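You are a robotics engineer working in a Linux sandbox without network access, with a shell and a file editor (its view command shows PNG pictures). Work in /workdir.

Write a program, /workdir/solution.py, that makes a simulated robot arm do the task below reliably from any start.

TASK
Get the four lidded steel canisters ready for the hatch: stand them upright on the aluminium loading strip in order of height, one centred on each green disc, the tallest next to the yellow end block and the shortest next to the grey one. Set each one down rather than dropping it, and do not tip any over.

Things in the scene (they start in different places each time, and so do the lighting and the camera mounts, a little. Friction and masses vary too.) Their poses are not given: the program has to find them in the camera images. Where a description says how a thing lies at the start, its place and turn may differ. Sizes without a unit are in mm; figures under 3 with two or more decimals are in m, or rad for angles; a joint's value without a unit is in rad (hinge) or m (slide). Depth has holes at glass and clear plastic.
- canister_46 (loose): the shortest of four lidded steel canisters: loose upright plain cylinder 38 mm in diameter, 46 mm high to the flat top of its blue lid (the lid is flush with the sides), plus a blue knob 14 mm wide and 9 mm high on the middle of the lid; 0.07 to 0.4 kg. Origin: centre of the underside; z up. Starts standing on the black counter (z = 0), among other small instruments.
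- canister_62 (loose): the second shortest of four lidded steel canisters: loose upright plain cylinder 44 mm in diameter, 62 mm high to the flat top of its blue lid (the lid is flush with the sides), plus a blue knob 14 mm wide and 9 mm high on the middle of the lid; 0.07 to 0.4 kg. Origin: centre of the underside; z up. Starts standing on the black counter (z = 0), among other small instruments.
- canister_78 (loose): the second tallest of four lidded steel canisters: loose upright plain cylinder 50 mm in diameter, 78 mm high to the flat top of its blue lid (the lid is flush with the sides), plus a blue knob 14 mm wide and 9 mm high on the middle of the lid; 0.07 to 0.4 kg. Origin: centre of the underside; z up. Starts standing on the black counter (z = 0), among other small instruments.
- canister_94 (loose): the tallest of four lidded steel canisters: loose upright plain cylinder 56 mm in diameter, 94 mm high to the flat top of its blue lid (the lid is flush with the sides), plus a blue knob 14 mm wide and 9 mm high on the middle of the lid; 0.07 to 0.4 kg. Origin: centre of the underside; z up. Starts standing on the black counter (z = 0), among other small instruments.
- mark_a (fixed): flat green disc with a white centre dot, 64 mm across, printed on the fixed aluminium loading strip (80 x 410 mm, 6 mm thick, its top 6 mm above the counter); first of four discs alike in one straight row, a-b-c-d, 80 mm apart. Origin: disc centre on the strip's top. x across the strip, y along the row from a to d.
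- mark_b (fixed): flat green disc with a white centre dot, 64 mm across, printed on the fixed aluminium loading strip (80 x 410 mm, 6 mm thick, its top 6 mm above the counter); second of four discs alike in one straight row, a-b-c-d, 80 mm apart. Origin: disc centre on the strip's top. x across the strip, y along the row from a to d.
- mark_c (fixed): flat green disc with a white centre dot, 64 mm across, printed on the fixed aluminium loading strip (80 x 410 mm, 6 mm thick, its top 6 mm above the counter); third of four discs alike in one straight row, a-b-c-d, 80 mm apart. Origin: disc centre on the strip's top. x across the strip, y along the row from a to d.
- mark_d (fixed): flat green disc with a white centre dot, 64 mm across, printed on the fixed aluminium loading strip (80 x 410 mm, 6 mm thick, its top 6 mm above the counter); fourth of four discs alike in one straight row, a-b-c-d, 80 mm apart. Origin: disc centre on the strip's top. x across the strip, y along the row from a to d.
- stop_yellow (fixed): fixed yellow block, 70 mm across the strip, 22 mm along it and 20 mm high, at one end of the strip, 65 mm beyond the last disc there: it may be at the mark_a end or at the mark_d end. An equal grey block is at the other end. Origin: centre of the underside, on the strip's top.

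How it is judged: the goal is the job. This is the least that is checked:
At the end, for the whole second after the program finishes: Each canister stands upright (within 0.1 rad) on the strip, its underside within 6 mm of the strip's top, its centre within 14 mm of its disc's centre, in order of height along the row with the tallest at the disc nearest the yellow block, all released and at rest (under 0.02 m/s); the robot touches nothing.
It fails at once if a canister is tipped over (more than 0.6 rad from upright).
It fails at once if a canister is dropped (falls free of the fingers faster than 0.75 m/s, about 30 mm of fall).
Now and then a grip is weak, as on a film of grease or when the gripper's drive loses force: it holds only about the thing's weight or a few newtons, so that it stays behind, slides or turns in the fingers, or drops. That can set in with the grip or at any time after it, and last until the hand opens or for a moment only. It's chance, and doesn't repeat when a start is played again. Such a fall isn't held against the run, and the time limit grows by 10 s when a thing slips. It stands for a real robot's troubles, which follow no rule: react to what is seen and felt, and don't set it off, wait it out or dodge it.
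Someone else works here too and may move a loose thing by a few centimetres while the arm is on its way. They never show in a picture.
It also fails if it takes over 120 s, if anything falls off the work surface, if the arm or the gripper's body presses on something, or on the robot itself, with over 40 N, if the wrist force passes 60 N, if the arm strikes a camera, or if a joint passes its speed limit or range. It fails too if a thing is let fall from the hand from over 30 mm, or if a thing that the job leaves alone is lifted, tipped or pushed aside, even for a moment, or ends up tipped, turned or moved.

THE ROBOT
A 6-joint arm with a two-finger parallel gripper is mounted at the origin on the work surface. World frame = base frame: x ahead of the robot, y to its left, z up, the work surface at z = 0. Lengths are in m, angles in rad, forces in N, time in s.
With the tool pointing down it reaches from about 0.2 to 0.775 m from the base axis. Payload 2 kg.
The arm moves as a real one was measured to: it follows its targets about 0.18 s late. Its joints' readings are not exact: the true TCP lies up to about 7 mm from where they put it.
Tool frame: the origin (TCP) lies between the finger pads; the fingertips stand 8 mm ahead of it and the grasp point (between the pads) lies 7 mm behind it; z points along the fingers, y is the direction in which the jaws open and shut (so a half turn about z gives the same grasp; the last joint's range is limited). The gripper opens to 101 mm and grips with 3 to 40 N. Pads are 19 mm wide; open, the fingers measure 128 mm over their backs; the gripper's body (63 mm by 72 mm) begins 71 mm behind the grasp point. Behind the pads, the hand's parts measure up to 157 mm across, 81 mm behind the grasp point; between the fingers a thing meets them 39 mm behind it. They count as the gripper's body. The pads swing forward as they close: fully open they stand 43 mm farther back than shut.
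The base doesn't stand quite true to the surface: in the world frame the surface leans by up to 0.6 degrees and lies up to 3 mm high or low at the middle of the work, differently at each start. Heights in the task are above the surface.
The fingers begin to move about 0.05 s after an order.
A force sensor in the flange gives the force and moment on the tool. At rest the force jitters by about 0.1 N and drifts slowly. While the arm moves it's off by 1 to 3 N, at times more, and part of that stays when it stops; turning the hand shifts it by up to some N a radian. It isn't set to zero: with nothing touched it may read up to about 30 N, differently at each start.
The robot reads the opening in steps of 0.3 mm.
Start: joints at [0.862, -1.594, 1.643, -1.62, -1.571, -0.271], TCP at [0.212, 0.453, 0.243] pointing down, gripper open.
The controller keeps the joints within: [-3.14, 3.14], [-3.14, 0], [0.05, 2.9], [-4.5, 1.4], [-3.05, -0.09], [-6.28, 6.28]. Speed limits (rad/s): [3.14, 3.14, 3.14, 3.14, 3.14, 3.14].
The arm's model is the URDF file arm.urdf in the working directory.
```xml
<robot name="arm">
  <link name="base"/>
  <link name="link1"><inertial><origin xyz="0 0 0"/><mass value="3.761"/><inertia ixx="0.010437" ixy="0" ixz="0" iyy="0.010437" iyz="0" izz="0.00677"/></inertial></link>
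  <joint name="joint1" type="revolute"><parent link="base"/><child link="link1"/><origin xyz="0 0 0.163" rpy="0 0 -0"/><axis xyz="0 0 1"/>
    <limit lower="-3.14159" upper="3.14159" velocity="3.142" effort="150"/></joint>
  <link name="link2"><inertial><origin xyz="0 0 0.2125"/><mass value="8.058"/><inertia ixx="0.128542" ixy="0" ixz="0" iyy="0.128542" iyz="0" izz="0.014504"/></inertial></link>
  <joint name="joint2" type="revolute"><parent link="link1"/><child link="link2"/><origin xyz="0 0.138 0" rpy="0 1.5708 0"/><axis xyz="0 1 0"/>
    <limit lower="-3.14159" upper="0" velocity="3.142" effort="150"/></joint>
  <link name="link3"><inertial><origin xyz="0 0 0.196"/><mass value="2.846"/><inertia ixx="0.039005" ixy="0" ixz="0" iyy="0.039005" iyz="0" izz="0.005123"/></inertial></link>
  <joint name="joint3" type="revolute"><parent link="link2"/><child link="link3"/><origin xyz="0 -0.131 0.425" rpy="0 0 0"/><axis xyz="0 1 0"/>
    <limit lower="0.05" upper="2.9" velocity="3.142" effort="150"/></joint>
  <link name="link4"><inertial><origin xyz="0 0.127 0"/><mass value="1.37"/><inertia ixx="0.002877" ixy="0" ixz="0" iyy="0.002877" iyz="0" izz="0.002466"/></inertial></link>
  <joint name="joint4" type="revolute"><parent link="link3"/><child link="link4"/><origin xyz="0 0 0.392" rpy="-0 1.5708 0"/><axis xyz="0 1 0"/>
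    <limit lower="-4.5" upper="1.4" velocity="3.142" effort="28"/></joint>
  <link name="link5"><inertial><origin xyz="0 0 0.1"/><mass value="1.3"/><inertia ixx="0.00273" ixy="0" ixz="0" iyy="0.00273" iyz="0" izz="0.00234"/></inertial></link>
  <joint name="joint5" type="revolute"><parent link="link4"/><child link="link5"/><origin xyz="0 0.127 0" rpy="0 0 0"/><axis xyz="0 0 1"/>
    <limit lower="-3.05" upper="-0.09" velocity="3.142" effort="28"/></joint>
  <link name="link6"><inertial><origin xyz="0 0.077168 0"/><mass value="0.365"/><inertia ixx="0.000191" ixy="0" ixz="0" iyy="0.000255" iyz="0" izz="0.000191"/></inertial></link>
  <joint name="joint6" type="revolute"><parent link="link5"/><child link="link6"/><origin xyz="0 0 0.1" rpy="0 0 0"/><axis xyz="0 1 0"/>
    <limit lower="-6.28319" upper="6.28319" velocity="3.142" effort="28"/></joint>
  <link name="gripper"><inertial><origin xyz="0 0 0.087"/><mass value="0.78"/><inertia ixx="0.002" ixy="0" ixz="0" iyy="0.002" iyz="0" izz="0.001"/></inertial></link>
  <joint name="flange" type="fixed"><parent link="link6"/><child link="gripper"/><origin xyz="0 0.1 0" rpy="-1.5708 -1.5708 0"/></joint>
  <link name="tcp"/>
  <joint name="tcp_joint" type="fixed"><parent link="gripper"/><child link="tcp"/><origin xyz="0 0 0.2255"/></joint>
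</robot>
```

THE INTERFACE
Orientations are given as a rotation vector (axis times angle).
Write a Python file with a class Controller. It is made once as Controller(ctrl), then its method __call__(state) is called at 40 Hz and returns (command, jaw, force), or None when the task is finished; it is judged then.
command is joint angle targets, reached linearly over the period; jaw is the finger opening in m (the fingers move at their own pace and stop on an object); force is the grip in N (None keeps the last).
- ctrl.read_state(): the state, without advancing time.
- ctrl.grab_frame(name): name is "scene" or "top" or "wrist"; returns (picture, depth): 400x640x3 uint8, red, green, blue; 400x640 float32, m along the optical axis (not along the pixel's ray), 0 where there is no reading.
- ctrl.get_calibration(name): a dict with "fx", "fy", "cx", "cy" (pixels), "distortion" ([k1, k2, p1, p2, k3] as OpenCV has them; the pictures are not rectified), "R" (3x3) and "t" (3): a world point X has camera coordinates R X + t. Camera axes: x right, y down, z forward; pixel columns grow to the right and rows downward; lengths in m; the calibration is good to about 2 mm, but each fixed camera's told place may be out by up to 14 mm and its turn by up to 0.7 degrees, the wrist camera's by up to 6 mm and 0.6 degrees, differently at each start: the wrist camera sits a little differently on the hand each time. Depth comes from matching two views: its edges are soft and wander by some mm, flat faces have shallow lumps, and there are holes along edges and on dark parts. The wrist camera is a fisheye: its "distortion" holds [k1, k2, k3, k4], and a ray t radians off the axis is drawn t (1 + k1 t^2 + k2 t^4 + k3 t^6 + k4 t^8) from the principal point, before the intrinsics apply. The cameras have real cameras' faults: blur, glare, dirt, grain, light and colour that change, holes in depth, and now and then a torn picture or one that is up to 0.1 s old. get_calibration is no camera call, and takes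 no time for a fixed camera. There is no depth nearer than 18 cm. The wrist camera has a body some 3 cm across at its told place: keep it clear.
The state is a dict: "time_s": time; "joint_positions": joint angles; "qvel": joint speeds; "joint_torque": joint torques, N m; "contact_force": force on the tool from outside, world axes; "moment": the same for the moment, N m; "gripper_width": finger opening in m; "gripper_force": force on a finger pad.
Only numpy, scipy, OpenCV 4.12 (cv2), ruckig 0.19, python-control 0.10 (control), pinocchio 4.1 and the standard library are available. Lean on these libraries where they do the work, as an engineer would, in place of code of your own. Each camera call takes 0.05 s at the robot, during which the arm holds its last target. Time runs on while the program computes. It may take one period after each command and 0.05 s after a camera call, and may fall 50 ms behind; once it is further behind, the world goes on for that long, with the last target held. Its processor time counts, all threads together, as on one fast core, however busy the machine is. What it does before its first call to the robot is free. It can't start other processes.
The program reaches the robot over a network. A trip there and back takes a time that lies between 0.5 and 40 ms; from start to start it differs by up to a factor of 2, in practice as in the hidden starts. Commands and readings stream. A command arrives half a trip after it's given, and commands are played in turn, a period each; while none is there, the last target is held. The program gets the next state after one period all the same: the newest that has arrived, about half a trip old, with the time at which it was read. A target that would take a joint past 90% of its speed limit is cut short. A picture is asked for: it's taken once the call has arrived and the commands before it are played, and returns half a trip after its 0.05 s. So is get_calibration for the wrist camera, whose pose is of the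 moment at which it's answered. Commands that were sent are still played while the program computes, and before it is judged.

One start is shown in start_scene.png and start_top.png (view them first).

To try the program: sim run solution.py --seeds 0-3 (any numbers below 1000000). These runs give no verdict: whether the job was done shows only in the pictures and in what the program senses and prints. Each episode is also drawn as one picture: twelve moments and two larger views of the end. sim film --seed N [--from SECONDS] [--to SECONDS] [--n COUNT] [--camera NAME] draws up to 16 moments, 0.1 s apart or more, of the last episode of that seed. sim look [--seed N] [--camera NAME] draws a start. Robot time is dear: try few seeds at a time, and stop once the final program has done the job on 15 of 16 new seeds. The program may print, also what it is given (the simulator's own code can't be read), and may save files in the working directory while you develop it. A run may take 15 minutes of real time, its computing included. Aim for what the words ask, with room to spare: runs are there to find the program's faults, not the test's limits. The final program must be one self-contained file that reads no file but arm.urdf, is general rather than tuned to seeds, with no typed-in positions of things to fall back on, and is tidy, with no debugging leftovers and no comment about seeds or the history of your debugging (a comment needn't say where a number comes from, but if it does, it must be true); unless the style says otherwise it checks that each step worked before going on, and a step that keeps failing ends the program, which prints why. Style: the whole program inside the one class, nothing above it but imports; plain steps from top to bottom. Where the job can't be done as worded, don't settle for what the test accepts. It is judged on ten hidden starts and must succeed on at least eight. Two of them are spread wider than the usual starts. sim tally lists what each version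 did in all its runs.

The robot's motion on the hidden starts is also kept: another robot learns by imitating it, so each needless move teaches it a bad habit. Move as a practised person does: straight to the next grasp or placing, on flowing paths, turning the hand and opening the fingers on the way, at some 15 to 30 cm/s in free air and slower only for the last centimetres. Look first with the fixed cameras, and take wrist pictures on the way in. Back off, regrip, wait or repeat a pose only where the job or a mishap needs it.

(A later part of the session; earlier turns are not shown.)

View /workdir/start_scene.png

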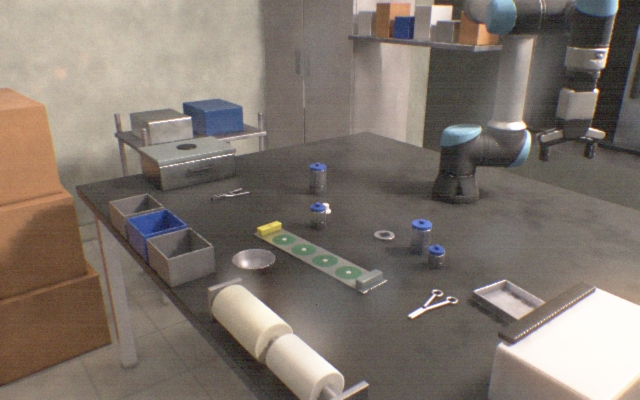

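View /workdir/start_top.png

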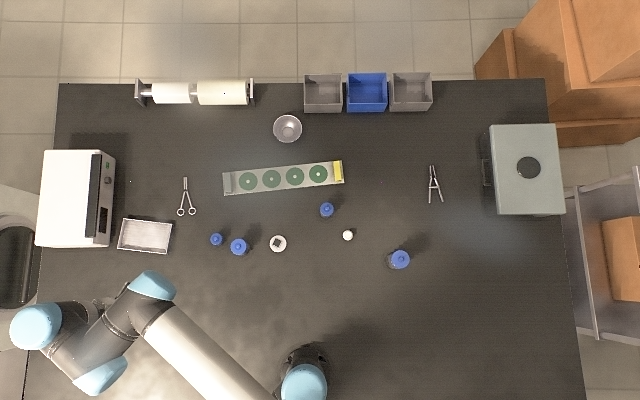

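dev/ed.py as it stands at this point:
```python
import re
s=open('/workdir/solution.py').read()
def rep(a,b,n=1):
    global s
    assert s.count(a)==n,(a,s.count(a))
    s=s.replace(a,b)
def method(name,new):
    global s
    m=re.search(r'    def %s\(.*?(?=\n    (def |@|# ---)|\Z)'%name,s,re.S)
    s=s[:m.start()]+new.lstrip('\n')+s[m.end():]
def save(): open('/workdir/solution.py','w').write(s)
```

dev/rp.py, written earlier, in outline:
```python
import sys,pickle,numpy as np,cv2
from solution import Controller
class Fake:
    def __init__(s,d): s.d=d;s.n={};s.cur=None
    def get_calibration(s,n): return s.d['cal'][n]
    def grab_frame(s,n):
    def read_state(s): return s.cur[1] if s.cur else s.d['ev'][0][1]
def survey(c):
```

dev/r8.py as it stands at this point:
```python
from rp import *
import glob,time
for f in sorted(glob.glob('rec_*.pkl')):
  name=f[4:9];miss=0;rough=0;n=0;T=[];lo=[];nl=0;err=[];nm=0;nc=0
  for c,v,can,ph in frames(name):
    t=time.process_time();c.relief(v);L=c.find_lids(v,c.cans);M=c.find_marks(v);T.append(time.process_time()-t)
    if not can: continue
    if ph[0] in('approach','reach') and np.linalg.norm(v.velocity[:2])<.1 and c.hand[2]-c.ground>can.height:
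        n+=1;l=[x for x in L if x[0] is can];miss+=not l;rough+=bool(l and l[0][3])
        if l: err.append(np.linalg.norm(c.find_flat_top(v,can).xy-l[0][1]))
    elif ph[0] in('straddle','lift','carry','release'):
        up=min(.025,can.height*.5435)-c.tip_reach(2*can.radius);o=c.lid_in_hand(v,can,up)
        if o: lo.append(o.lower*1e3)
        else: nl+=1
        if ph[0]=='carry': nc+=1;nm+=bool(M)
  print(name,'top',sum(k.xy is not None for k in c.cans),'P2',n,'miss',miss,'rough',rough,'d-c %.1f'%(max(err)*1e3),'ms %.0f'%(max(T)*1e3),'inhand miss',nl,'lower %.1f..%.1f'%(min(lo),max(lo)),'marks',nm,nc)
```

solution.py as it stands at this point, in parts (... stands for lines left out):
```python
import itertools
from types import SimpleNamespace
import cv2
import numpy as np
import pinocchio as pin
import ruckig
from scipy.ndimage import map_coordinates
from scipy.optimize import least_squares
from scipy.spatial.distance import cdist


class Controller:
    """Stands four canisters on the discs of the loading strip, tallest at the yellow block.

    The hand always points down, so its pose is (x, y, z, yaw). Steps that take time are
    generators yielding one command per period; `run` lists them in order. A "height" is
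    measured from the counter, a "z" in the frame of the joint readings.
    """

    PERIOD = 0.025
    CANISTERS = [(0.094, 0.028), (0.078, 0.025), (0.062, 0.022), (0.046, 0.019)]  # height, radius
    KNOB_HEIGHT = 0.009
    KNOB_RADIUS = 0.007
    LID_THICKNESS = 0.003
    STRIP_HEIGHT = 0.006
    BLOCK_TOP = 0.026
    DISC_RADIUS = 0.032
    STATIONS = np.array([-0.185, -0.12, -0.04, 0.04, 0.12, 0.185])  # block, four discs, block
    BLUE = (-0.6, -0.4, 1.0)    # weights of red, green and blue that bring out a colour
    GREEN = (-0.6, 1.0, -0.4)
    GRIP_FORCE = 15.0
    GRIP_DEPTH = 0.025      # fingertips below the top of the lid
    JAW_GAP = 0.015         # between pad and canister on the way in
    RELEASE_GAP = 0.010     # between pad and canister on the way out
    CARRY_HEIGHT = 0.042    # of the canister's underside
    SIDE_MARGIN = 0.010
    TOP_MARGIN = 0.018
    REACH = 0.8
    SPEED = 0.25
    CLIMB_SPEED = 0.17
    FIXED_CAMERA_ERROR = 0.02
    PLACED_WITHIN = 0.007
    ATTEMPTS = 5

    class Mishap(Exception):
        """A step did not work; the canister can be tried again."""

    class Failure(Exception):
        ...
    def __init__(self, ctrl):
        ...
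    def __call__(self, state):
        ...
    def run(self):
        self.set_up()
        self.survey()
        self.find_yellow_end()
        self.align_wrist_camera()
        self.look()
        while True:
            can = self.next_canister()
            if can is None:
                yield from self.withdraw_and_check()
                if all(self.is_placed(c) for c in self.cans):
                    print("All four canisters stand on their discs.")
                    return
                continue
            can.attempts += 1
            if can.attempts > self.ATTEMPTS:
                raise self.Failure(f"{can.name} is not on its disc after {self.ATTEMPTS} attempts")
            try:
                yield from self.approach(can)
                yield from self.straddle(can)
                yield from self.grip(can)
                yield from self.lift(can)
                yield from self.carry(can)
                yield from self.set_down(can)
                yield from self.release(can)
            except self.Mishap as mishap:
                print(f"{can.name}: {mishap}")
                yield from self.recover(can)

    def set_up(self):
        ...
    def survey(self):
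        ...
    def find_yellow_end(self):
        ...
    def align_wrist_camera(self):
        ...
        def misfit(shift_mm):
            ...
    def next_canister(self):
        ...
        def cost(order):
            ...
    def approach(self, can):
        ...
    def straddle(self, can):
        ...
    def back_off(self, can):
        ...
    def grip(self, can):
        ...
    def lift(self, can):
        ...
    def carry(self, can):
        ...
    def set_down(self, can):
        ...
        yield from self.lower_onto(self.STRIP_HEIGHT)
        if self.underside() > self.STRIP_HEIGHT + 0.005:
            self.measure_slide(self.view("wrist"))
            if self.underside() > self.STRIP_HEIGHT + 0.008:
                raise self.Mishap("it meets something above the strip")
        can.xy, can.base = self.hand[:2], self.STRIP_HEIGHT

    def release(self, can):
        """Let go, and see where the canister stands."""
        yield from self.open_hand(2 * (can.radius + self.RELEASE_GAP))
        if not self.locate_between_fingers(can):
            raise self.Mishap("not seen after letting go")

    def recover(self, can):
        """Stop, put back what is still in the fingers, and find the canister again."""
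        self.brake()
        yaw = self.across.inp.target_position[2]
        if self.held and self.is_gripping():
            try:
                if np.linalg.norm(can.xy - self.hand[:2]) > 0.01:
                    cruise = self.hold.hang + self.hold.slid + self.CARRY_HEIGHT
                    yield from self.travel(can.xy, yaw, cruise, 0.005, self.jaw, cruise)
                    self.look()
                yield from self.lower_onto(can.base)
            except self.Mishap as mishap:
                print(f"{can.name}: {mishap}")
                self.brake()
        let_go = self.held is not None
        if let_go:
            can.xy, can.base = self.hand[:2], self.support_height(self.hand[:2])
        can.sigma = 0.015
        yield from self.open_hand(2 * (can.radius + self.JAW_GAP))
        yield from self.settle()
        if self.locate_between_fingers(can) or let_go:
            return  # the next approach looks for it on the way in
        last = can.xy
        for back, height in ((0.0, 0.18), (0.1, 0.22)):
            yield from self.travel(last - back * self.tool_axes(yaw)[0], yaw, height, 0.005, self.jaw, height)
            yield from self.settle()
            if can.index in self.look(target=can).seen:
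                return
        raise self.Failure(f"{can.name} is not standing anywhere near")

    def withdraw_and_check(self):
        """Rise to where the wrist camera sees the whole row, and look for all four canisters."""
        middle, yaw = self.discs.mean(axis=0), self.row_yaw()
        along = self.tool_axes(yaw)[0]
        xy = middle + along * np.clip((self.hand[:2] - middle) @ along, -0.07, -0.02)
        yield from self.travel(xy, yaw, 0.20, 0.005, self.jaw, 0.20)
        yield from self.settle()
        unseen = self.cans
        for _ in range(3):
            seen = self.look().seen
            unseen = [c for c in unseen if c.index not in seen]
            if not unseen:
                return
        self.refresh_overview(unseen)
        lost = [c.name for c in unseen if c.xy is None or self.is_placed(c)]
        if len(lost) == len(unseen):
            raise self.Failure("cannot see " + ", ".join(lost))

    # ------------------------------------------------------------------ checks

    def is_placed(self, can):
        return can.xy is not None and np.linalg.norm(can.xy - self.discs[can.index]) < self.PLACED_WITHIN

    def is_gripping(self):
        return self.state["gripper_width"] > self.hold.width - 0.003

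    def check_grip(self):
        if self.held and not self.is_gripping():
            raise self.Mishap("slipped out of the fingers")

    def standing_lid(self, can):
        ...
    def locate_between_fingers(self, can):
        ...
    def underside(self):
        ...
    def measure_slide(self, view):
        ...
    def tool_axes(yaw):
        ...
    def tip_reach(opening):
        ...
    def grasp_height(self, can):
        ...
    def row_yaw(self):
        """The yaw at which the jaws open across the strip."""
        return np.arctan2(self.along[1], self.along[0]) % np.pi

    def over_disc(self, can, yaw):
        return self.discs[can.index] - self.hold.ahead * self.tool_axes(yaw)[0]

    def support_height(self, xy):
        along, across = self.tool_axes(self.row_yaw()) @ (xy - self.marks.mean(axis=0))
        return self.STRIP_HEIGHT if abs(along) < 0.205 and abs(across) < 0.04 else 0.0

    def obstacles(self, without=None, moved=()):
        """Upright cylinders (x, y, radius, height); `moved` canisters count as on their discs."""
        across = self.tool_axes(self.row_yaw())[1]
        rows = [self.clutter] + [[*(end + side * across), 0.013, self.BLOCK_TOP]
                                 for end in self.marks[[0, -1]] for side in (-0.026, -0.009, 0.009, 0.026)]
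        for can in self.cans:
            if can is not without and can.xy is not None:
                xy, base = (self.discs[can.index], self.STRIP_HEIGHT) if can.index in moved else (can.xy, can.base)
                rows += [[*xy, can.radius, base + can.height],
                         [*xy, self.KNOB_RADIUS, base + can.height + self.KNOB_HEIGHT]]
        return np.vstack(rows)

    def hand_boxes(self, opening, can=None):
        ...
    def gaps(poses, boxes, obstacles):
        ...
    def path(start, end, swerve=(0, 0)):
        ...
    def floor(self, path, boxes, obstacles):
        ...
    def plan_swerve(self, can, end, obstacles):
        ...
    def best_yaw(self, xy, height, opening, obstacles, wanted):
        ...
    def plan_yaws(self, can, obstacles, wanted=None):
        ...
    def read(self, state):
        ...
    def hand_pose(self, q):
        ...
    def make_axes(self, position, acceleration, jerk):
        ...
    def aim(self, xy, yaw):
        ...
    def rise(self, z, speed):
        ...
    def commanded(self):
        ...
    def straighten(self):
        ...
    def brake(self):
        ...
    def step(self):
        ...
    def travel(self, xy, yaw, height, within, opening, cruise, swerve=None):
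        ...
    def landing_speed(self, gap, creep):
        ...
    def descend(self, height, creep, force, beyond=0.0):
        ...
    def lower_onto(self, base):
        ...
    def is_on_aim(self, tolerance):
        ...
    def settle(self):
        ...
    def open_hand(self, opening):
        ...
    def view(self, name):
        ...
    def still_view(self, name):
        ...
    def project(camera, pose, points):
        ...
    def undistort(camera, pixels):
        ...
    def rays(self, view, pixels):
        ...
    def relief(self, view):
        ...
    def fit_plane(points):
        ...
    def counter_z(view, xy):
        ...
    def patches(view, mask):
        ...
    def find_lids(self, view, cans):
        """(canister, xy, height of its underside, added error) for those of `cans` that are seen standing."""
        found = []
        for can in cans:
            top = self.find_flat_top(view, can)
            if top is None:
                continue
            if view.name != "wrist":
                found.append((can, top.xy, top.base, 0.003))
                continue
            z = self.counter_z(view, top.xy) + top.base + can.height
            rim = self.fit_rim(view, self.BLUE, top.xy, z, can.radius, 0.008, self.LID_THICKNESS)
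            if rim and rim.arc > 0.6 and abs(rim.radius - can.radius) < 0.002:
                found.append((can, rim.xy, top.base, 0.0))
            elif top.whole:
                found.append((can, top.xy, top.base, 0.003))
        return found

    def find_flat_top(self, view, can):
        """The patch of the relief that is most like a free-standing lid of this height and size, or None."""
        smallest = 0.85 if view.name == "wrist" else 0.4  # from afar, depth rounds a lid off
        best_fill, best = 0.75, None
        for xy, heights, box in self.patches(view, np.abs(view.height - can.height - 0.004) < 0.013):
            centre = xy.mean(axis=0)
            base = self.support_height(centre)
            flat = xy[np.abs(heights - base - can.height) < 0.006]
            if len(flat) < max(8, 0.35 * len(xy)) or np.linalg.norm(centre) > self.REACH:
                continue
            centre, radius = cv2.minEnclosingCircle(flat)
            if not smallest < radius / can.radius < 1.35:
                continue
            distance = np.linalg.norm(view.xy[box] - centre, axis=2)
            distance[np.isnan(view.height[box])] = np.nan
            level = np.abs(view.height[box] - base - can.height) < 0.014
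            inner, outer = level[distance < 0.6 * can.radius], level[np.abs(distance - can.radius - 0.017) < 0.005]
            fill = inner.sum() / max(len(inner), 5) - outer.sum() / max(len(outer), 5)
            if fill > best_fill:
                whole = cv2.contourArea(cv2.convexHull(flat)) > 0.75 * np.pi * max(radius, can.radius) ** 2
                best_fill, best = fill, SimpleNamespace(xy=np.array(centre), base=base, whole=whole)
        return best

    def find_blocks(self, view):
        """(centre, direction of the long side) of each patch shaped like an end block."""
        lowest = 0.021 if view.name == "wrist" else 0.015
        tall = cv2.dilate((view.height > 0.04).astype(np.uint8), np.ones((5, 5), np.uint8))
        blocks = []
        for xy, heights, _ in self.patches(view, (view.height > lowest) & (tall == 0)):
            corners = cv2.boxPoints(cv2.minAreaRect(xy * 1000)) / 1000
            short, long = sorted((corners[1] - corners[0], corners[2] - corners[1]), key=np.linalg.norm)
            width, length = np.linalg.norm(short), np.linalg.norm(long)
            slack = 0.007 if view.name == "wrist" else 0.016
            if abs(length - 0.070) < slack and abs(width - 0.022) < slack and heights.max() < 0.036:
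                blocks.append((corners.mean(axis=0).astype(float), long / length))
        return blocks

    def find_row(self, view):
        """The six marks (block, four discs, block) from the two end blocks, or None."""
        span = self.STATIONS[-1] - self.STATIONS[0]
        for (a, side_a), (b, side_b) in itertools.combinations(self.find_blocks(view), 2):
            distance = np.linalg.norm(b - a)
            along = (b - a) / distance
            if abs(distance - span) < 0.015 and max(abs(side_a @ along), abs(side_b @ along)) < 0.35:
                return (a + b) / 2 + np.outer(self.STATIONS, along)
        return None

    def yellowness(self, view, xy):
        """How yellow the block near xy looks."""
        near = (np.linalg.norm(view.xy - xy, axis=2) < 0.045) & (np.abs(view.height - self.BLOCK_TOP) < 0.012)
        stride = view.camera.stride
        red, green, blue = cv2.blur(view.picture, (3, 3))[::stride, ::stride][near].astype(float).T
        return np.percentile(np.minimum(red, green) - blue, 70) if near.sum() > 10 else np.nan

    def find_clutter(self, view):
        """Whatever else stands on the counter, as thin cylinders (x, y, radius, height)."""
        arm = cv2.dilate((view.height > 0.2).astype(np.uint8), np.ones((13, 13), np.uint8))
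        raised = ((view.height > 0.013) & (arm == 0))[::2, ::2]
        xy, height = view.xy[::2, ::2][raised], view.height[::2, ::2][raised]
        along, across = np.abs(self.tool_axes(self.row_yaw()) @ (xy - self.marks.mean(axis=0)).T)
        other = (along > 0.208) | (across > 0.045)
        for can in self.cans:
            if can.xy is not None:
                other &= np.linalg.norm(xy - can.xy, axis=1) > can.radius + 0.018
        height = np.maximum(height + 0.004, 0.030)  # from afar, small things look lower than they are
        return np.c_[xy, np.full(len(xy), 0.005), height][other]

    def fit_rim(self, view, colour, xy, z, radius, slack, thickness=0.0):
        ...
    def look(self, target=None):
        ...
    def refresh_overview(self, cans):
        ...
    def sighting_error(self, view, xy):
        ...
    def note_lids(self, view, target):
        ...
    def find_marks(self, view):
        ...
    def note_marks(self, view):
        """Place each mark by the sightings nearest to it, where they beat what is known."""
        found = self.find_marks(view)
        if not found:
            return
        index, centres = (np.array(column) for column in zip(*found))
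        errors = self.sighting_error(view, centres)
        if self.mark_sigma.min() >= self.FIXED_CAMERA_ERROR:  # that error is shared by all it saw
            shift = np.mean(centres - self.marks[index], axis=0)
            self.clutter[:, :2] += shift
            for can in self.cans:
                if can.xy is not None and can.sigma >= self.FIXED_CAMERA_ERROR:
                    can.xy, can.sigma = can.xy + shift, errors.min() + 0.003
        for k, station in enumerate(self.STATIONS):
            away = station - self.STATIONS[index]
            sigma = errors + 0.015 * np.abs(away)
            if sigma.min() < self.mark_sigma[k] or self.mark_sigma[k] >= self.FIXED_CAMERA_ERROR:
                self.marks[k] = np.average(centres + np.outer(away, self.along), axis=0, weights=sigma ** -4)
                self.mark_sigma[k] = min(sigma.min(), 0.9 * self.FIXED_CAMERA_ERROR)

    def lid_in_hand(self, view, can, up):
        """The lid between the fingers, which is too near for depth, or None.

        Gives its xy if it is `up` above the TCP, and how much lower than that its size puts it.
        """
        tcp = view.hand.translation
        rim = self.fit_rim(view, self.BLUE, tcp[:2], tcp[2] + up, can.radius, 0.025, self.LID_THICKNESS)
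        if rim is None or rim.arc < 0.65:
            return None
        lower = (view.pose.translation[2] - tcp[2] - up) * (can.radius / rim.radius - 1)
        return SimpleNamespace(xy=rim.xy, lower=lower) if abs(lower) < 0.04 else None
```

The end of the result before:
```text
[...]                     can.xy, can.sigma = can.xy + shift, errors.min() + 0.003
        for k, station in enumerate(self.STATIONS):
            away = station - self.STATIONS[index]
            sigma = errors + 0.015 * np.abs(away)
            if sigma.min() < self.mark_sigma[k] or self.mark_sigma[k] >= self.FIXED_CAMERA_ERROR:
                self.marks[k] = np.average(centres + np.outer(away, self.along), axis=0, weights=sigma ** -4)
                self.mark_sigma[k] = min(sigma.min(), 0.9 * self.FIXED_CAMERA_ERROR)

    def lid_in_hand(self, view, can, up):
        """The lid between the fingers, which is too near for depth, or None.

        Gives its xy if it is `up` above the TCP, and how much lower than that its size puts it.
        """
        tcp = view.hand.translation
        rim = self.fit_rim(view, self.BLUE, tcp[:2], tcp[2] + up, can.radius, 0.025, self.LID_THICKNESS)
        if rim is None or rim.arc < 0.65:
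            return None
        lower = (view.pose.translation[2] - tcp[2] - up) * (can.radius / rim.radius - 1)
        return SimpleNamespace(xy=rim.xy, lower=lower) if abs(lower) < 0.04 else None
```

```bash
cd /workdir/dev; python3 - <<'E'
import ed
from ed import *
rep('''            centre = xy.mean(axis=0)
            base = self.support_height(centre)
            flat = xy[np.abs(heights - base - can.height) < 0.006]
            if len(flat) < max(8, 0.35 * len(xy)) or np.linalg.norm(centre) > self.REACH:
''','''            base = float(np.clip(np.median(heights) - can.height, 0, self.STRIP_HEIGHT))
            flat = xy[np.abs(heights - base - can.height) < 0.006]
            if len(flat) < max(8, 0.35 * len(xy)) or np.linalg.norm(xy.mean(axis=0)) > self.REACH:
''')
method('find_blocks','''
    def find_blocks(self, view):
        """(centre, direction of the long side) of each patch shaped like an end block."""
        if view.name == "wrist":
            lowest, lengths, widths = 0.021, (0.063, 0.077), (0.015, 0.029)
        else:  # blurred by distance, and a canister may hide one end
            lowest, lengths, widths = 0.015, (0.042, 0.088), (0.006, 0.040)
        tall = cv2.dilate((view.height > 0.04).astype(np.uint8), np.ones((5, 5), np.uint8))
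        blocks = []
        for xy, heights, _ in self.patches(view, (view.height > lowest) & (tall == 0)):
            corners = cv2.boxPoints(cv2.minAreaRect(xy * 1000)) / 1000
            short, long = sorted((corners[1] - corners[0], corners[2] - corners[1]), key=np.linalg.norm)
            width, length = np.linalg.norm(short), np.linalg.norm(long)
            if lengths[0] < length < lengths[1] and widths[0] < width < widths[1] and heights.max() < 0.036:
                blocks.append((corners.mean(axis=0).astype(float), long / length))
        return blocks
''')
method('find_row','''
    def find_row(self, view):
        """The six marks (block, four discs, block) from the pair of blocks that fits best, or None."""
        best_misfit, best = 1.0, None
        for (a, side_a), (b, side_b) in itertools.combinations(self.find_blocks(view), 2):
            distance = np.linalg.norm(b - a)
            along = (b - a) / distance
            misfit = np.linalg.norm([(distance - np.ptp(self.STATIONS)) / 0.02,
                                     side_a @ along / 0.45, side_b @ along / 0.45])
            if misfit < best_misfit:
                best_misfit, best = misfit, (a + b) / 2 + np.outer(self.STATIONS, along)
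        return best
''')
rep('''        for k, station in enumerate(self.STATIONS):
''','''        if np.ptp(self.STATIONS[index]) > 0.14 and errors.max() < 0.007:
            slope = np.polyfit(self.STATIONS[index], centres, 1)[0]
            self.along = slope / np.linalg.norm(slope)
        for k, station in enumerate(self.STATIONS):
''')
method('release','''
    def release(self, can):
        """Let go, and see where the canister stands; if it is off its disc, it gets another turn."""
        yield from self.open_hand(2 * (can.radius + self.RELEASE_GAP))
        if not self.locate_between_fingers(can):
            can.sigma = 0.015  # left to later pictures
''')
rep('PLACED_WITHIN = 0.007','PLACED_WITHIN = 0.006')
method('is_placed','''
    def is_placed(self, can):
        allowed = self.PLACED_WITHIN + min(can.sigma, 0.004)
        return can.xy is not None and np.linalg.norm(can.xy - self.discs[can.index]) < allowed
''')
rep('''        unseen = self.cans
''','''        for can in self.cans:
            can.sigma = np.inf  # only what is seen now counts
        unseen = self.cans
''')
rep('''        lost = [c.name for c in unseen if c.xy is None or self.is_placed(c)]
        if len(lost) == len(unseen):
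            raise self.Failure("cannot see " + ", ".join(lost))
''','''        if all(c.xy is None or self.is_placed(c) for c in unseen):  # and it turned up nowhere else
            raise self.Failure("cannot see " + ", ".join(c.name for c in unseen))
''')
rep('''        along, across = np.abs(self.tool_axes(self.row_yaw()) @ (xy - self.marks.mean(axis=0)).T)
        other = (along > 0.208) | (across > 0.045)
''','''        other = ~self.is_on_strip(xy, margin=0.004)
''')
method('support_height','''
    def is_on_strip(self, xy, margin=0.0):
        along, across = np.abs(self.tool_axes(self.row_yaw()) @ (xy - self.marks.mean(axis=0)).T)
        return (along < 0.205 + margin) & (across < 0.040 + margin)
''')
rep('self.support_height(self.hand[:2])','self.STRIP_HEIGHT * self.is_on_strip(self.hand[:2])')
rep('''frame of the joint readings.
''','''frame of the joint readings. A canister's `base`
    is the height of its underside, and a `sigma` is the likely error of a place.
''')
rep('''    LID_THICKNESS = 0.003
''','''    LID_SIDE = 0.003        # how far below a lid's top its colour edge lies, on the near side
''')
rep('self.LID_THICKNESS','self.LID_SIDE',2)
save()
E
mv old/*.pkl .; cat > r13.py <<'E'
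from rp import *
import glob
for f in sorted(glob.glob('rec_*.pkl')):
    d=pickle.load(open(f,'rb'));F=Fake(d);c=Controller(F);c.read(F.read_state());c.set_up();survey(c)
    v=c.overview;out=[f,len(c.find_blocks(v)),[round(k.base*1e3,1) if k.xy is not None else None for k in c.cans]]
    T=[e[2] for e in d['ev'] if e[0]=='frame' and e[1]=='top'];n=[]
    for fr in T[3:]:
        F.cur=(fr,d['ev'][0][1]);L=c.find_lids(c.relief(c.view('top')),c.cans)
        n.append(' '.join('%d:%.0f'%(k.index,1e3*min(np.linalg.norm(xy-k.xy),np.linalg.norm(xy-c.discs[k.index]))) for k,xy,*_ in L))
    out.append(n)
    S=[e[2] for e in d['ev'] if e[0]=='frame' and e[1]=='scene']
    if S:
        F.cur=(S[0],d['ev'][0][1]);v=c.relief(c.still_view('scene'));r=c.find_row(v);out+=['scene',r is not None and (r.mean(0)-c.marks.mean(0))*1e3,len(c.find_lids(v,c.cans)),[round(c.yellowness(v,c.marks[i])) for i in(0,5)]]
    print(*out)
for k in range(2):
    d=pickle.load(open(f'ex{k}.pkl','rb'));fr=[x for x in d['fr'] if x[0]=='scene'][0];F=Fake(d);F.cur=(fr[2],fr[3]);c=Controller(F);c.read(fr[3]);c.set_up()
    v=c.relief(c.view('scene'));print(c.find_blocks(v),c.find_row(v),[(k.index,xy*1e3) for k,xy,*_ in c.find_lids(v,c.cans)])
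E
python3 r13.py; python3 r8.py
```

```text
rec_06d2d.pkl 2 [0.0, 0.0, 0.0, 0.0] ['0:2 1:172 3:2', '1:3 2:3 3:34', '0:3 1:1 2:3 3:119', '0:2 1:3 3:5']
rec_21942.pkl 2 [0.0, 6.0, 0.0, 0.0] ['0:2 1:1 2:3 3:119', '1:434 2:4 3:3', '0:3 1:431 2:212 3:6', '0:5 2:7 3:2']
rec_2919e.pkl 2 [0.9, 0.1, 0.0, 0.0] ['0:5 1:3 2:1 3:561', '1:3 2:1 3:3', '0:3 2:3 3:4', '0:6 1:2 3:3']
rec_351d0.pkl 2 [0.0, 0.0, 0.0, 0.3] ['0:2 1:3 2:5 3:170', '0:5 1:5 2:205 3:2', '0:1 1:134 2:1 3:2', '1:5 2:3 3:2'] scene False 3 [97, 15]
rec_3c664.pkl 2 [0.1, 0.0, 0.0, 0.0] ['0:2 1:152 2:1 3:416', '0:3 2:3 3:4', '1:4 2:3 3:4', '0:4 1:4 3:2', '0:2 1:5 3:1']
rec_3ec57.pkl 2 [0.0, 0.0, 0.0, 0.0] []
rec_4ae66.pkl 3 [0.0, 0.0, 6.0, 0.0] ['2:281 3:221', '2:282 3:221', '0:6 2:282 3:219', '0:2 1:5 2:280 3:218', '0:4 1:8 3:2'] scene [-15.1 -16.6] 1 [75, 7]
rec_4e793.pkl 2 [0.0, 0.0, 0.0, 6.0] ['0:3 1:4 2:5 3:1', '0:3 1:2 2:2 3:1', '0:3 1:5 2:2 3:1', '', '', ''] scene False 3 [83, 20]
rec_518b0.pkl 2 [0.0, 6.0, 0.0, 0.0] []
rec_522fa.pkl 2 [0.0, 0.0, 0.0, 0.0] ['0:4 1:363 2:4 3:4', '0:5 1:6 3:2', '0:80 1:2 2:2 3:1', '0:6 1:5 2:3']
rec_5d464.pkl 2 [0.0, 0.0, 0.0, 0.0] ['0:4 1:2 2:4 3:110', '1:4', '0:2 2:4 3:2', '1:4 2:4 3:3']
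rec_65f22.pkl 2 [0.0, 6.0, 0.5, 0.0] []
rec_70679.pkl 2 [0.3, 0.0, 0.0, 0.0] []
rec_7f7a6.pkl 2 [0.0, 0.0, 0.0, 0.0] ['0:4 1:2 2:4 3:110', '1:7 2:208', '0:1 1:4', '0:3 1:13 2:4', '0:1 2:2 3:28', '0:2 2:1 3:29', '0:1 1:171 2:3 3:25', '0:2 1:174 2:3 3:25', '0:2 2:3 3:30']
rec_9bab0.pkl 2 [0.0, 0.0, 0.0, 0.0] ['0:1 1:2 2:193 3:2', '0:1 1:271 2:7 3:6', '1:2 2:3', '0:1 1:2 2:4']
rec_9eb71.pkl 2 [0.0, 0.0, 0.0, 6.0] []
rec_a1a44.pkl 2 [0.0, 0.0, 0.0, 6.0] []
rec_a2a6a.pkl 2 [0.0, 0.0, 0.0, 0.0] ['1:3 2:1', '0:1 2:1 3:2', '0:3 1:5 3:3', '0:5 1:7 2:7']
rec_b0b28.pkl 2 [0.9, 0.0, 1.2, 0.0] []
rec_c0a0a.pkl 2 [0.0, 0.0, 0.0, 0.0] []
rec_dd68a.pkl 2 [0.0, 6.0, 0.1, 0.0] ['2:4 3:2', '0:4 1:129', '0:5 2:0 3:3', '0:4 1:5 3:1']
rec_f39f4.pkl 2 [0.0, 0.0, 0.0, 0.0] []
rec_f3f47.pkl 2 [0.0, 0.4, 0.5, 0.0] []
rec_f71b4.pkl 2 [0.0, 1.0, 0.0, 0.0] ['0:4 1:2 2:106', '1:3 2:0 3:6', '0:4 1:1 3:5', '0:5 3:5', '0:3 3:4']
rec_ff420.pkl 2 [0.0, 0.0, 0.5, 0.0] ['1:5 2:7 3:2', '0:6 3:1', '0:4 2:5', '0:8 1:6 2:5']
[(array([ 0.4, -0.4]), array([ 0.7, -0.7], dtype=float32)), (array([ 0.1, -0. ]), array([0.1, 1. ], dtype=float32)), (array([0. , 0.1]), array([1., 0.], dtype=float32)), (array([ 0.7, -0.1]), array([1. , 0.3], dtype=float32)), (array([0.5, 0.1]), array([ 0.9, -0.5], dtype=float32)), (array([0.7, 0.2]), array([ 1., -0.], dtype=float32))] [[ 0.7 -0.1]
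 [ 0.7 -0.1]
 [ 0.7  0. ]
 [ 0.7  0.1]
 [ 0.7  0.2]
 [ 0.7  0.2]] [(0, array([ 363.8, -413.2])), (1, array([-574.7,   71.4])), (2, array([509.8, 118.2])), (3, array([555.8, 205.2]))]
[(array([ 0.5, -0.6]), array([1., 0.], dtype=float32)), (array([ 0.6, -0.6]), array([ 1. , -0.1], dtype=float32)), (array([ 0.6, -0. ]), array([1., 0.], dtype=float32)), (array([0.5, 0.1]), array([ 0.9, -0.5], dtype=float32)), (array([ 0.9, -0.1]), array([ 0., -1.], dtype=float32)), (array([0.4, 0.3]), array([ 0.7, -0.7], dtype=float32)), (array([0.6, 0.4]), array([ 1. , -0.1], dtype=float32))] [[ 0.6 -0. ]
 [ 0.6  0. ]
 [ 0.6  0.1]
 [ 0.6  0.2]
 [ 0.6  0.3]
 [ 0.6  0.3]] [(0, array([484.1,  58.1])), (1, array([428.2, 272.8])), (2, array([426.9, 275.4])), (3, array([471.4, 386.6]))]
06d2d top 4 P2 4 miss 0 rough 0 d-c 1.1 ms 25 inhand miss 0 lower -3.6..9.8 marks 7 8
21942 top 4 P2 4 miss 0 rough 0 d-c 2.7 ms 23 inhand miss 0 lower -2.0..11.8 marks 8 8
2919e top 4 P2 4 miss 0 rough 0 d-c 2.6 ms 22 inhand miss 0 lower -3.7..4.4 marks 8 8
351d0 top 4 P2 4 miss 0 rough 0 d-c 2.3 ms 18 inhand miss 0 lower -2.4..6.6 marks 6 8
3c664 top 4 P2 6 miss 0 rough 0 d-c 1.7 ms 23 inhand miss 0 lower -5.4..4.5 marks 8 8
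3ec57 top 4 P2 4 miss 0 rough 0 d-c 1.9 ms 21 inhand miss 0 lower -0.6..5.3 marks 7 8
4ae66 top 4 P2 4 miss 0 rough 0 d-c 2.3 ms 17 inhand miss 0 lower -0.2..13.8 marks 7 8
4e793 top 4 P2 5 miss 1 rough 0 d-c 1.9 ms 24 inhand miss 0 lower -4.2..4.1 marks 8 8
518b0 top 4 P2 11 miss 0 rough 0 d-c 3.4 ms 20 inhand miss 0 lower -2.9..8.6 marks 2 2
522fa top 4 P2 4 miss 0 rough 0 d-c 1.0 ms 22 inhand miss 0 lower 6.3..15.5 marks 7 8
5d464 top 4 P2 4 miss 0 rough 0 d-c 2.0 ms 25 inhand miss 0 lower -4.5..7.3 marks 8 8
65f22 top 4 P2 6 miss 0 rough 0 d-c 1.5 ms 28 inhand miss 0 lower -0.7..12.6 marks 8 8
70679 top 4 P2 5 miss 0 rough 0 d-c 2.9 ms 28 inhand miss 0 lower 1.0..6.5 marks 5 8
7f7a6 top 4 P2 5 miss 0 rough 0 d-c 2.3 ms 26 inhand miss 0 lower -5.8..3.5 marks 18 18
9bab0 top 4 P2 4 miss 0 rough 0 d-c 2.2 ms 24 inhand miss 0 lower 1.1..11.1 marks 5 8
9eb71 top 4 P2 5 miss 0 rough 0 d-c 2.6 ms 22 inhand miss 0 lower -2.1..0.8 marks 6 8
a1a44 top 4 P2 5 miss 0 rough 0 d-c 1.5 ms 22 inhand miss 0 lower -4.7..5.4 marks 8 8
a2a6a top 4 P2 6 miss 0 rough 0 d-c 4.5 ms 24 inhand miss 0 lower 3.8..12.0 marks 8 8
b0b28 top 4 P2 5 miss 0 rough 0 d-c 2.5 ms 27 inhand miss 0 lower -3.9..8.0 marks 8 8
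c0a0a top 4 P2 4 miss 0 rough 0 d-c 1.4 ms 25 inhand miss 0 lower -1.5..5.2 marks 7 8
dd68a top 4 P2 4 miss 0 rough 0 d-c 4.5 ms 21 inhand miss 0 lower 0.7..13.5 marks 8 8
f39f4 top 4 P2 4 miss 0 rough 0 d-c 3.4 ms 22 inhand miss 0 lower -4.6..3.3 marks 5 16
f3f47 top 4 P2 4 miss 0 rough 0 d-c 1.1 ms 25 inhand miss 0 lower -0.4..12.3 marks 7 8
f71b4 top 4 P2 5 miss 0 rough 0 d-c 1.5 ms 23 inhand miss 0 lower 1.0..13.5 marks 8 8
ff420 top 4 P2 4 miss 0 rough 0 d-c 2.0 ms 25 inhand miss 0 lower 0.9..12.6 marks 5 8
```

```bash
cd /workdir/dev; python3 - <<'E'
import ed
from ed import *
method('find_flat_top','''
    def find_flat_top(self, view, can):
        """The patch of the relief that is most like a free-standing lid of this height and size, or None."""
        close = view.name == "wrist"  # from afar, depth rounds a lid off and is too coarse to tell its base
        best_fill, best = 0.75, None
        for xy, heights, box in self.patches(view, np.abs(view.height - can.height - 0.004) < 0.013):
            centre = xy.mean(axis=0)
            if centre[0] < 0 or np.linalg.norm(centre) > self.REACH:
                continue
            if close:
                base = float(np.clip(np.median(heights) - can.height, 0, self.STRIP_HEIGHT))
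            else:
                base = self.STRIP_HEIGHT * self.is_on_strip(centre)
            flat = xy[np.abs(heights - base - can.height) < 0.006]
            if len(flat) < max(8, 0.35 * len(xy)):
                continue
            centre, radius = cv2.minEnclosingCircle(flat)
            if not (0.85 if close else 0.4) < radius / can.radius < 1.35:
                continue
            over = view.height[box] - base - can.height
            distance = np.where(np.isnan(over), np.nan, np.linalg.norm(view.xy[box] - centre, axis=2))
            inner, outer = over[distance < 0.7 * can.radius], over[np.abs(distance - can.radius - 0.017) < 0.005]
            if len(inner) < 8 or abs(np.median(inner)) > (0.003 if close else 0.006):
                continue
            fill = np.mean(np.abs(inner) < 0.014) - np.sum(np.abs(outer) < 0.014) / max(len(outer), 5)
            if fill > best_fill:
                whole = cv2.contourArea(cv2.convexHull(flat)) > 0.75 * np.pi * max(radius, can.radius) ** 2
                best_fill, best = fill, SimpleNamespace(xy=np.array(centre), base=base, whole=whole)
        return best
''')
save()
E
python3 r13.py | cut -c1-220
cat > r14.py <<'E'
# wrist sightings far from both start place and disc
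from rp import *
import glob
for f in sorted(glob.glob('rec_*.pkl')):
  name=f[4:9];bad=[];n=0;miss=0;P=None;fin=None
  for c,v,can,ph in frames(name):
    if P is None: P=[k.xy.copy() for k in c.cans]
    c.relief(v);L=c.find_lids(v,c.cans);n+=len(L)
    for k,xy,b,r in L:
        e=min(np.linalg.norm(xy-P[k.index]),np.linalg.norm(c.discs-xy,axis=1).min())
        if e>.045 or (np.linalg.norm(c.discs-xy,axis=1).min()>.045 and b>.002): bad.append((round(c.time,1),k.index,round(e*1e3),round(b*1e3,1),r))
    if can and ph[0] in('approach','reach') and np.linalg.norm(v.velocity[:2])<.1 and c.hand[2]-c.ground>can.height+.012: miss+=not any(x[0] is can for x in L)
    if ph==['withdraw_and_check']: fin=[round(x[2]*1e3,1) for x in L]
  print(name,n,'miss',miss,fin,bad)
E
python3 r14.py
```

```text
rec_06d2d.pkl 2 [np.float64(0.0), np.float64(0.0), np.float64(0.0), np.float64(0.0)] ['0:2 3:2', '1:3 2:3 3:34', '0:3 1:1 2:3', '0:2 1:2 3:5']
rec_21942.pkl 2 [np.float64(0.0), np.float64(0.0), np.float64(0.0), np.float64(0.0)] ['0:2 1:4 2:3', '1:2 2:4 3:4', '0:6 1:7 3:4', '0:5 2:3 3:2']
rec_2919e.pkl 2 [np.float64(0.0), np.float64(0.0), np.float64(0.0), np.float64(0.0)] ['0:5 1:0 2:1', '1:2 2:1 3:4', '0:3 2:3 3:4', '0:1 1:2 3:2']
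rec_351d0.pkl 2 [np.float64(0.0), np.float64(0.0), np.float64(0.0), np.float64(0.0)] ['0:2 1:3 2:5', '0:5 1:5 3:2', '0:1 2:2 3:2', '1:7 2:3 3:2'] scene False 0 [97, 15]
rec_3c664.pkl 2 [np.float64(0.0), np.float64(0.0), np.float64(0.0), np.float64(0.0)] ['0:2 2:1', '0:3 2:3 3:4', '1:7 2:3 3:3', '0:1 1:3 3:1', '0:2 1:4 3:2']
rec_3ec57.pkl 2 [np.float64(0.0), np.float64(0.0), np.float64(0.0), np.float64(0.0)] []
rec_4ae66.pkl 3 [np.float64(0.0), np.float64(0.0), np.float64(0.0), np.float64(0.0)] ['2:1', '2:1', '0:5 2:1', '0:2 1:7 2:3', '0:4 1:9 3:3'] scene [-15.1 -16.6] 0 [75, 7]
rec_4e793.pkl 2 [np.float64(0.0), np.float64(0.0), np.float64(0.0), np.float64(0.0)] ['0:3 1:4 2:5 3:2', '0:3 1:2 2:2 3:1', '0:3 1:5 2:2 3:2', '', '', ''] scene False 3 [83, 20]
rec_518b0.pkl 2 [np.float64(0.0), np.float64(0.0), np.float64(0.0), np.float64(0.0)] []
rec_522fa.pkl 2 [np.float64(0.0), np.float64(0.0), np.float64(0.0), np.float64(0.0)] ['0:4 2:4 3:4', '0:5 1:6 3:2', '1:2 2:2 3:1', '0:6 1:5 2:4']
rec_5d464.pkl 2 [np.float64(0.0), np.float64(0.0), np.float64(0.0), np.float64(0.0)] ['0:4 1:2 2:4', '1:4', '0:2 2:2 3:2', '1:4 2:3 3:3']
rec_65f22.pkl 2 [np.float64(0.0), np.float64(0.0), np.float64(0.0), np.float64(0.0)] []
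rec_70679.pkl 2 [np.float64(0.0), np.float64(0.0), np.float64(0.0), np.float64(0.0)] []
rec_7f7a6.pkl 2 [np.float64(0.0), np.float64(0.0), np.float64(0.0), np.float64(0.0)] ['0:4 1:2 2:4', '1:8', '0:1 1:3', '0:3 2:3', '0:1 2:2 3:29', '0:2 2:1 3:28', '0:1 2:1 3:24', '0:2 2:1 3:27', '0:2 2:3 3:31']
rec_9bab0.pkl 2 [np.float64(0.0), np.float64(0.0), np.float64(0.0), np.float64(0.0)] ['0:1 1:2 3:2', '0:1 2:7 3:6', '1:2 2:5', '0:3 1:2 2:3']
rec_9eb71.pkl 2 [np.float64(0.0), np.float64(0.0), np.float64(0.0), np.float64(0.0)] []
rec_a1a44.pkl 2 [np.float64(0.0), np.float64(0.0), np.float64(0.0), np.float64(0.0)] []
rec_a2a6a.pkl 2 [np.float64(0.0), np.float64(0.0), np.float64(0.0), np.float64(0.0)] ['1:3 2:1', '0:4 2:1 3:2', '0:3 1:5 3:3', '0:2 1:7 2:8']
rec_b0b28.pkl 2 [np.float64(0.0), np.float64(0.0), np.float64(0.0), np.float64(0.0)] []
rec_c0a0a.pkl 2 [np.float64(0.0), np.float64(0.0), np.float64(0.0), np.float64(0.0)] []
rec_dd68a.pkl 2 [np.float64(0.0), np.float64(0.0), np.float64(0.0), np.float64(0.0)] ['2:4 3:2', '0:3 1:2', '0:4 2:0 3:4', '0:4 1:5 3:1']
rec_f39f4.pkl 2 [np.float64(0.0), np.float64(0.0), np.float64(0.0), np.float64(0.0)] []
rec_f3f47.pkl 2 [np.float64(0.0), np.float64(0.0), np.float64(0.0), np.float64(0.0)] []
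rec_f71b4.pkl 2 [np.float64(0.0), np.float64(0.0), np.float64(0.0), np.float64(0.0)] ['0:4 1:3', '1:4 2:0 3:5', '0:6 1:2 3:5', '0:6 3:6', '0:7 3:5']
rec_ff420.pkl 2 [np.float64(0.0), np.float64(0.0), np.float64(0.0), np.float64(0.0)] ['1:5 2:7 3:2', '0:6 3:1', '0:6 2:6', '0:6 1:7 2:8']
06d2d 28 miss 0 [5.8, 5.9, 6.0, 6.0] []
21942 30 miss 0 [6.0, 5.8, 5.7, 5.9] []
2919e 23 miss 0 [5.8, 6.0, 5.8, 6.0] []
351d0 36 miss 0 [5.8, 5.9, 5.8, 6.0] []
3c664 40 miss 0 [6.0, 6.0, 6.0, 6.0] []
3ec57 26 miss 0 [5.8, 5.7, 5.8, 5.6] []
4ae66 22 miss 0 [6.0, 6.0, 5.8, 5.7] []
4e793 43 miss 1 [5.7, 5.7, 5.8] []
518b0 78 miss 0 None []
522fa 34 miss 0 [5.4, 5.7, 5.6, 6.0] []
5d464 37 miss 0 [6.0, 6.0, 6.0, 6.0] []
65f22 30 miss 0 [5.4, 5.5, 5.7, 5.9] []
70679 34 miss 0 [5.0, 5.3, 5.4, 5.5] []
7f7a6 59 miss 0 None []
9bab0 27 miss 0 [5.8, 5.9, 6.0, 6.0] []
9eb71 35 miss 0 [5.9, 5.9, 5.8, 5.7] []
a1a44 23 miss 0 [6.0, 6.0, 6.0, 6.0] []
a2a6a 38 miss 0 [5.4, 5.3, 5.6, 5.7] []
b0b28 32 miss 0 [6.0, 6.0, 5.9, 5.8] []
c0a0a 35 miss 0 [5.8, 5.6, 5.6, 5.3] []
dd68a 39 miss 0 [5.7, 5.7, 5.8, 6.0] []
f39f4 44 miss 0 None []
f3f47 38 miss 0 [6.0, 6.0, 6.0, 6.0] []
f71b4 48 miss 0 [6.0, 5.9, 5.8, 5.6] []
ff420 42 miss 0 [5.3, 5.3, 5.5, 5.4] []
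Traceback (most recent call last):
  File "/workdir/dev/r13.py", line 17, in <module>
    v=c.relief(c.view('scene'));print(c.find_blocks(v),c.find_row(v),[(k.index,xy*1e3) for k,xy,*_ in c.find_lids(v,c.cans)])
                                                                                                      ~~~~~~~~~~~^^^^^^^^^^
  File "/workdir/solution.py", line 745, in find_lids
    top = self.find_flat_top(view, can)
  File "/workdir/solution.py", line 770, in find_flat_top
    base = self.STRIP_HEIGHT * self.is_on_strip(centre)
                               ~~~~~~~~~~~~~~~~^^^^^^^^
  File "/workdir/solution.py", line 428, in is_on_strip
    along, across = np.abs(self.tool_axes(self.row_yaw()) @ (xy - self.marks.mean(axis=0)).T)
                                          ~~~~~~~~~~~~^^
  File "/workdir/solution.py", line 422, in row_yaw
    return np.arctan2(self.along[1], self.along[0]) % np.pi
                      ^^^^^^^^^^
AttributeError: 'Controller' object has no attribute 'along'
```

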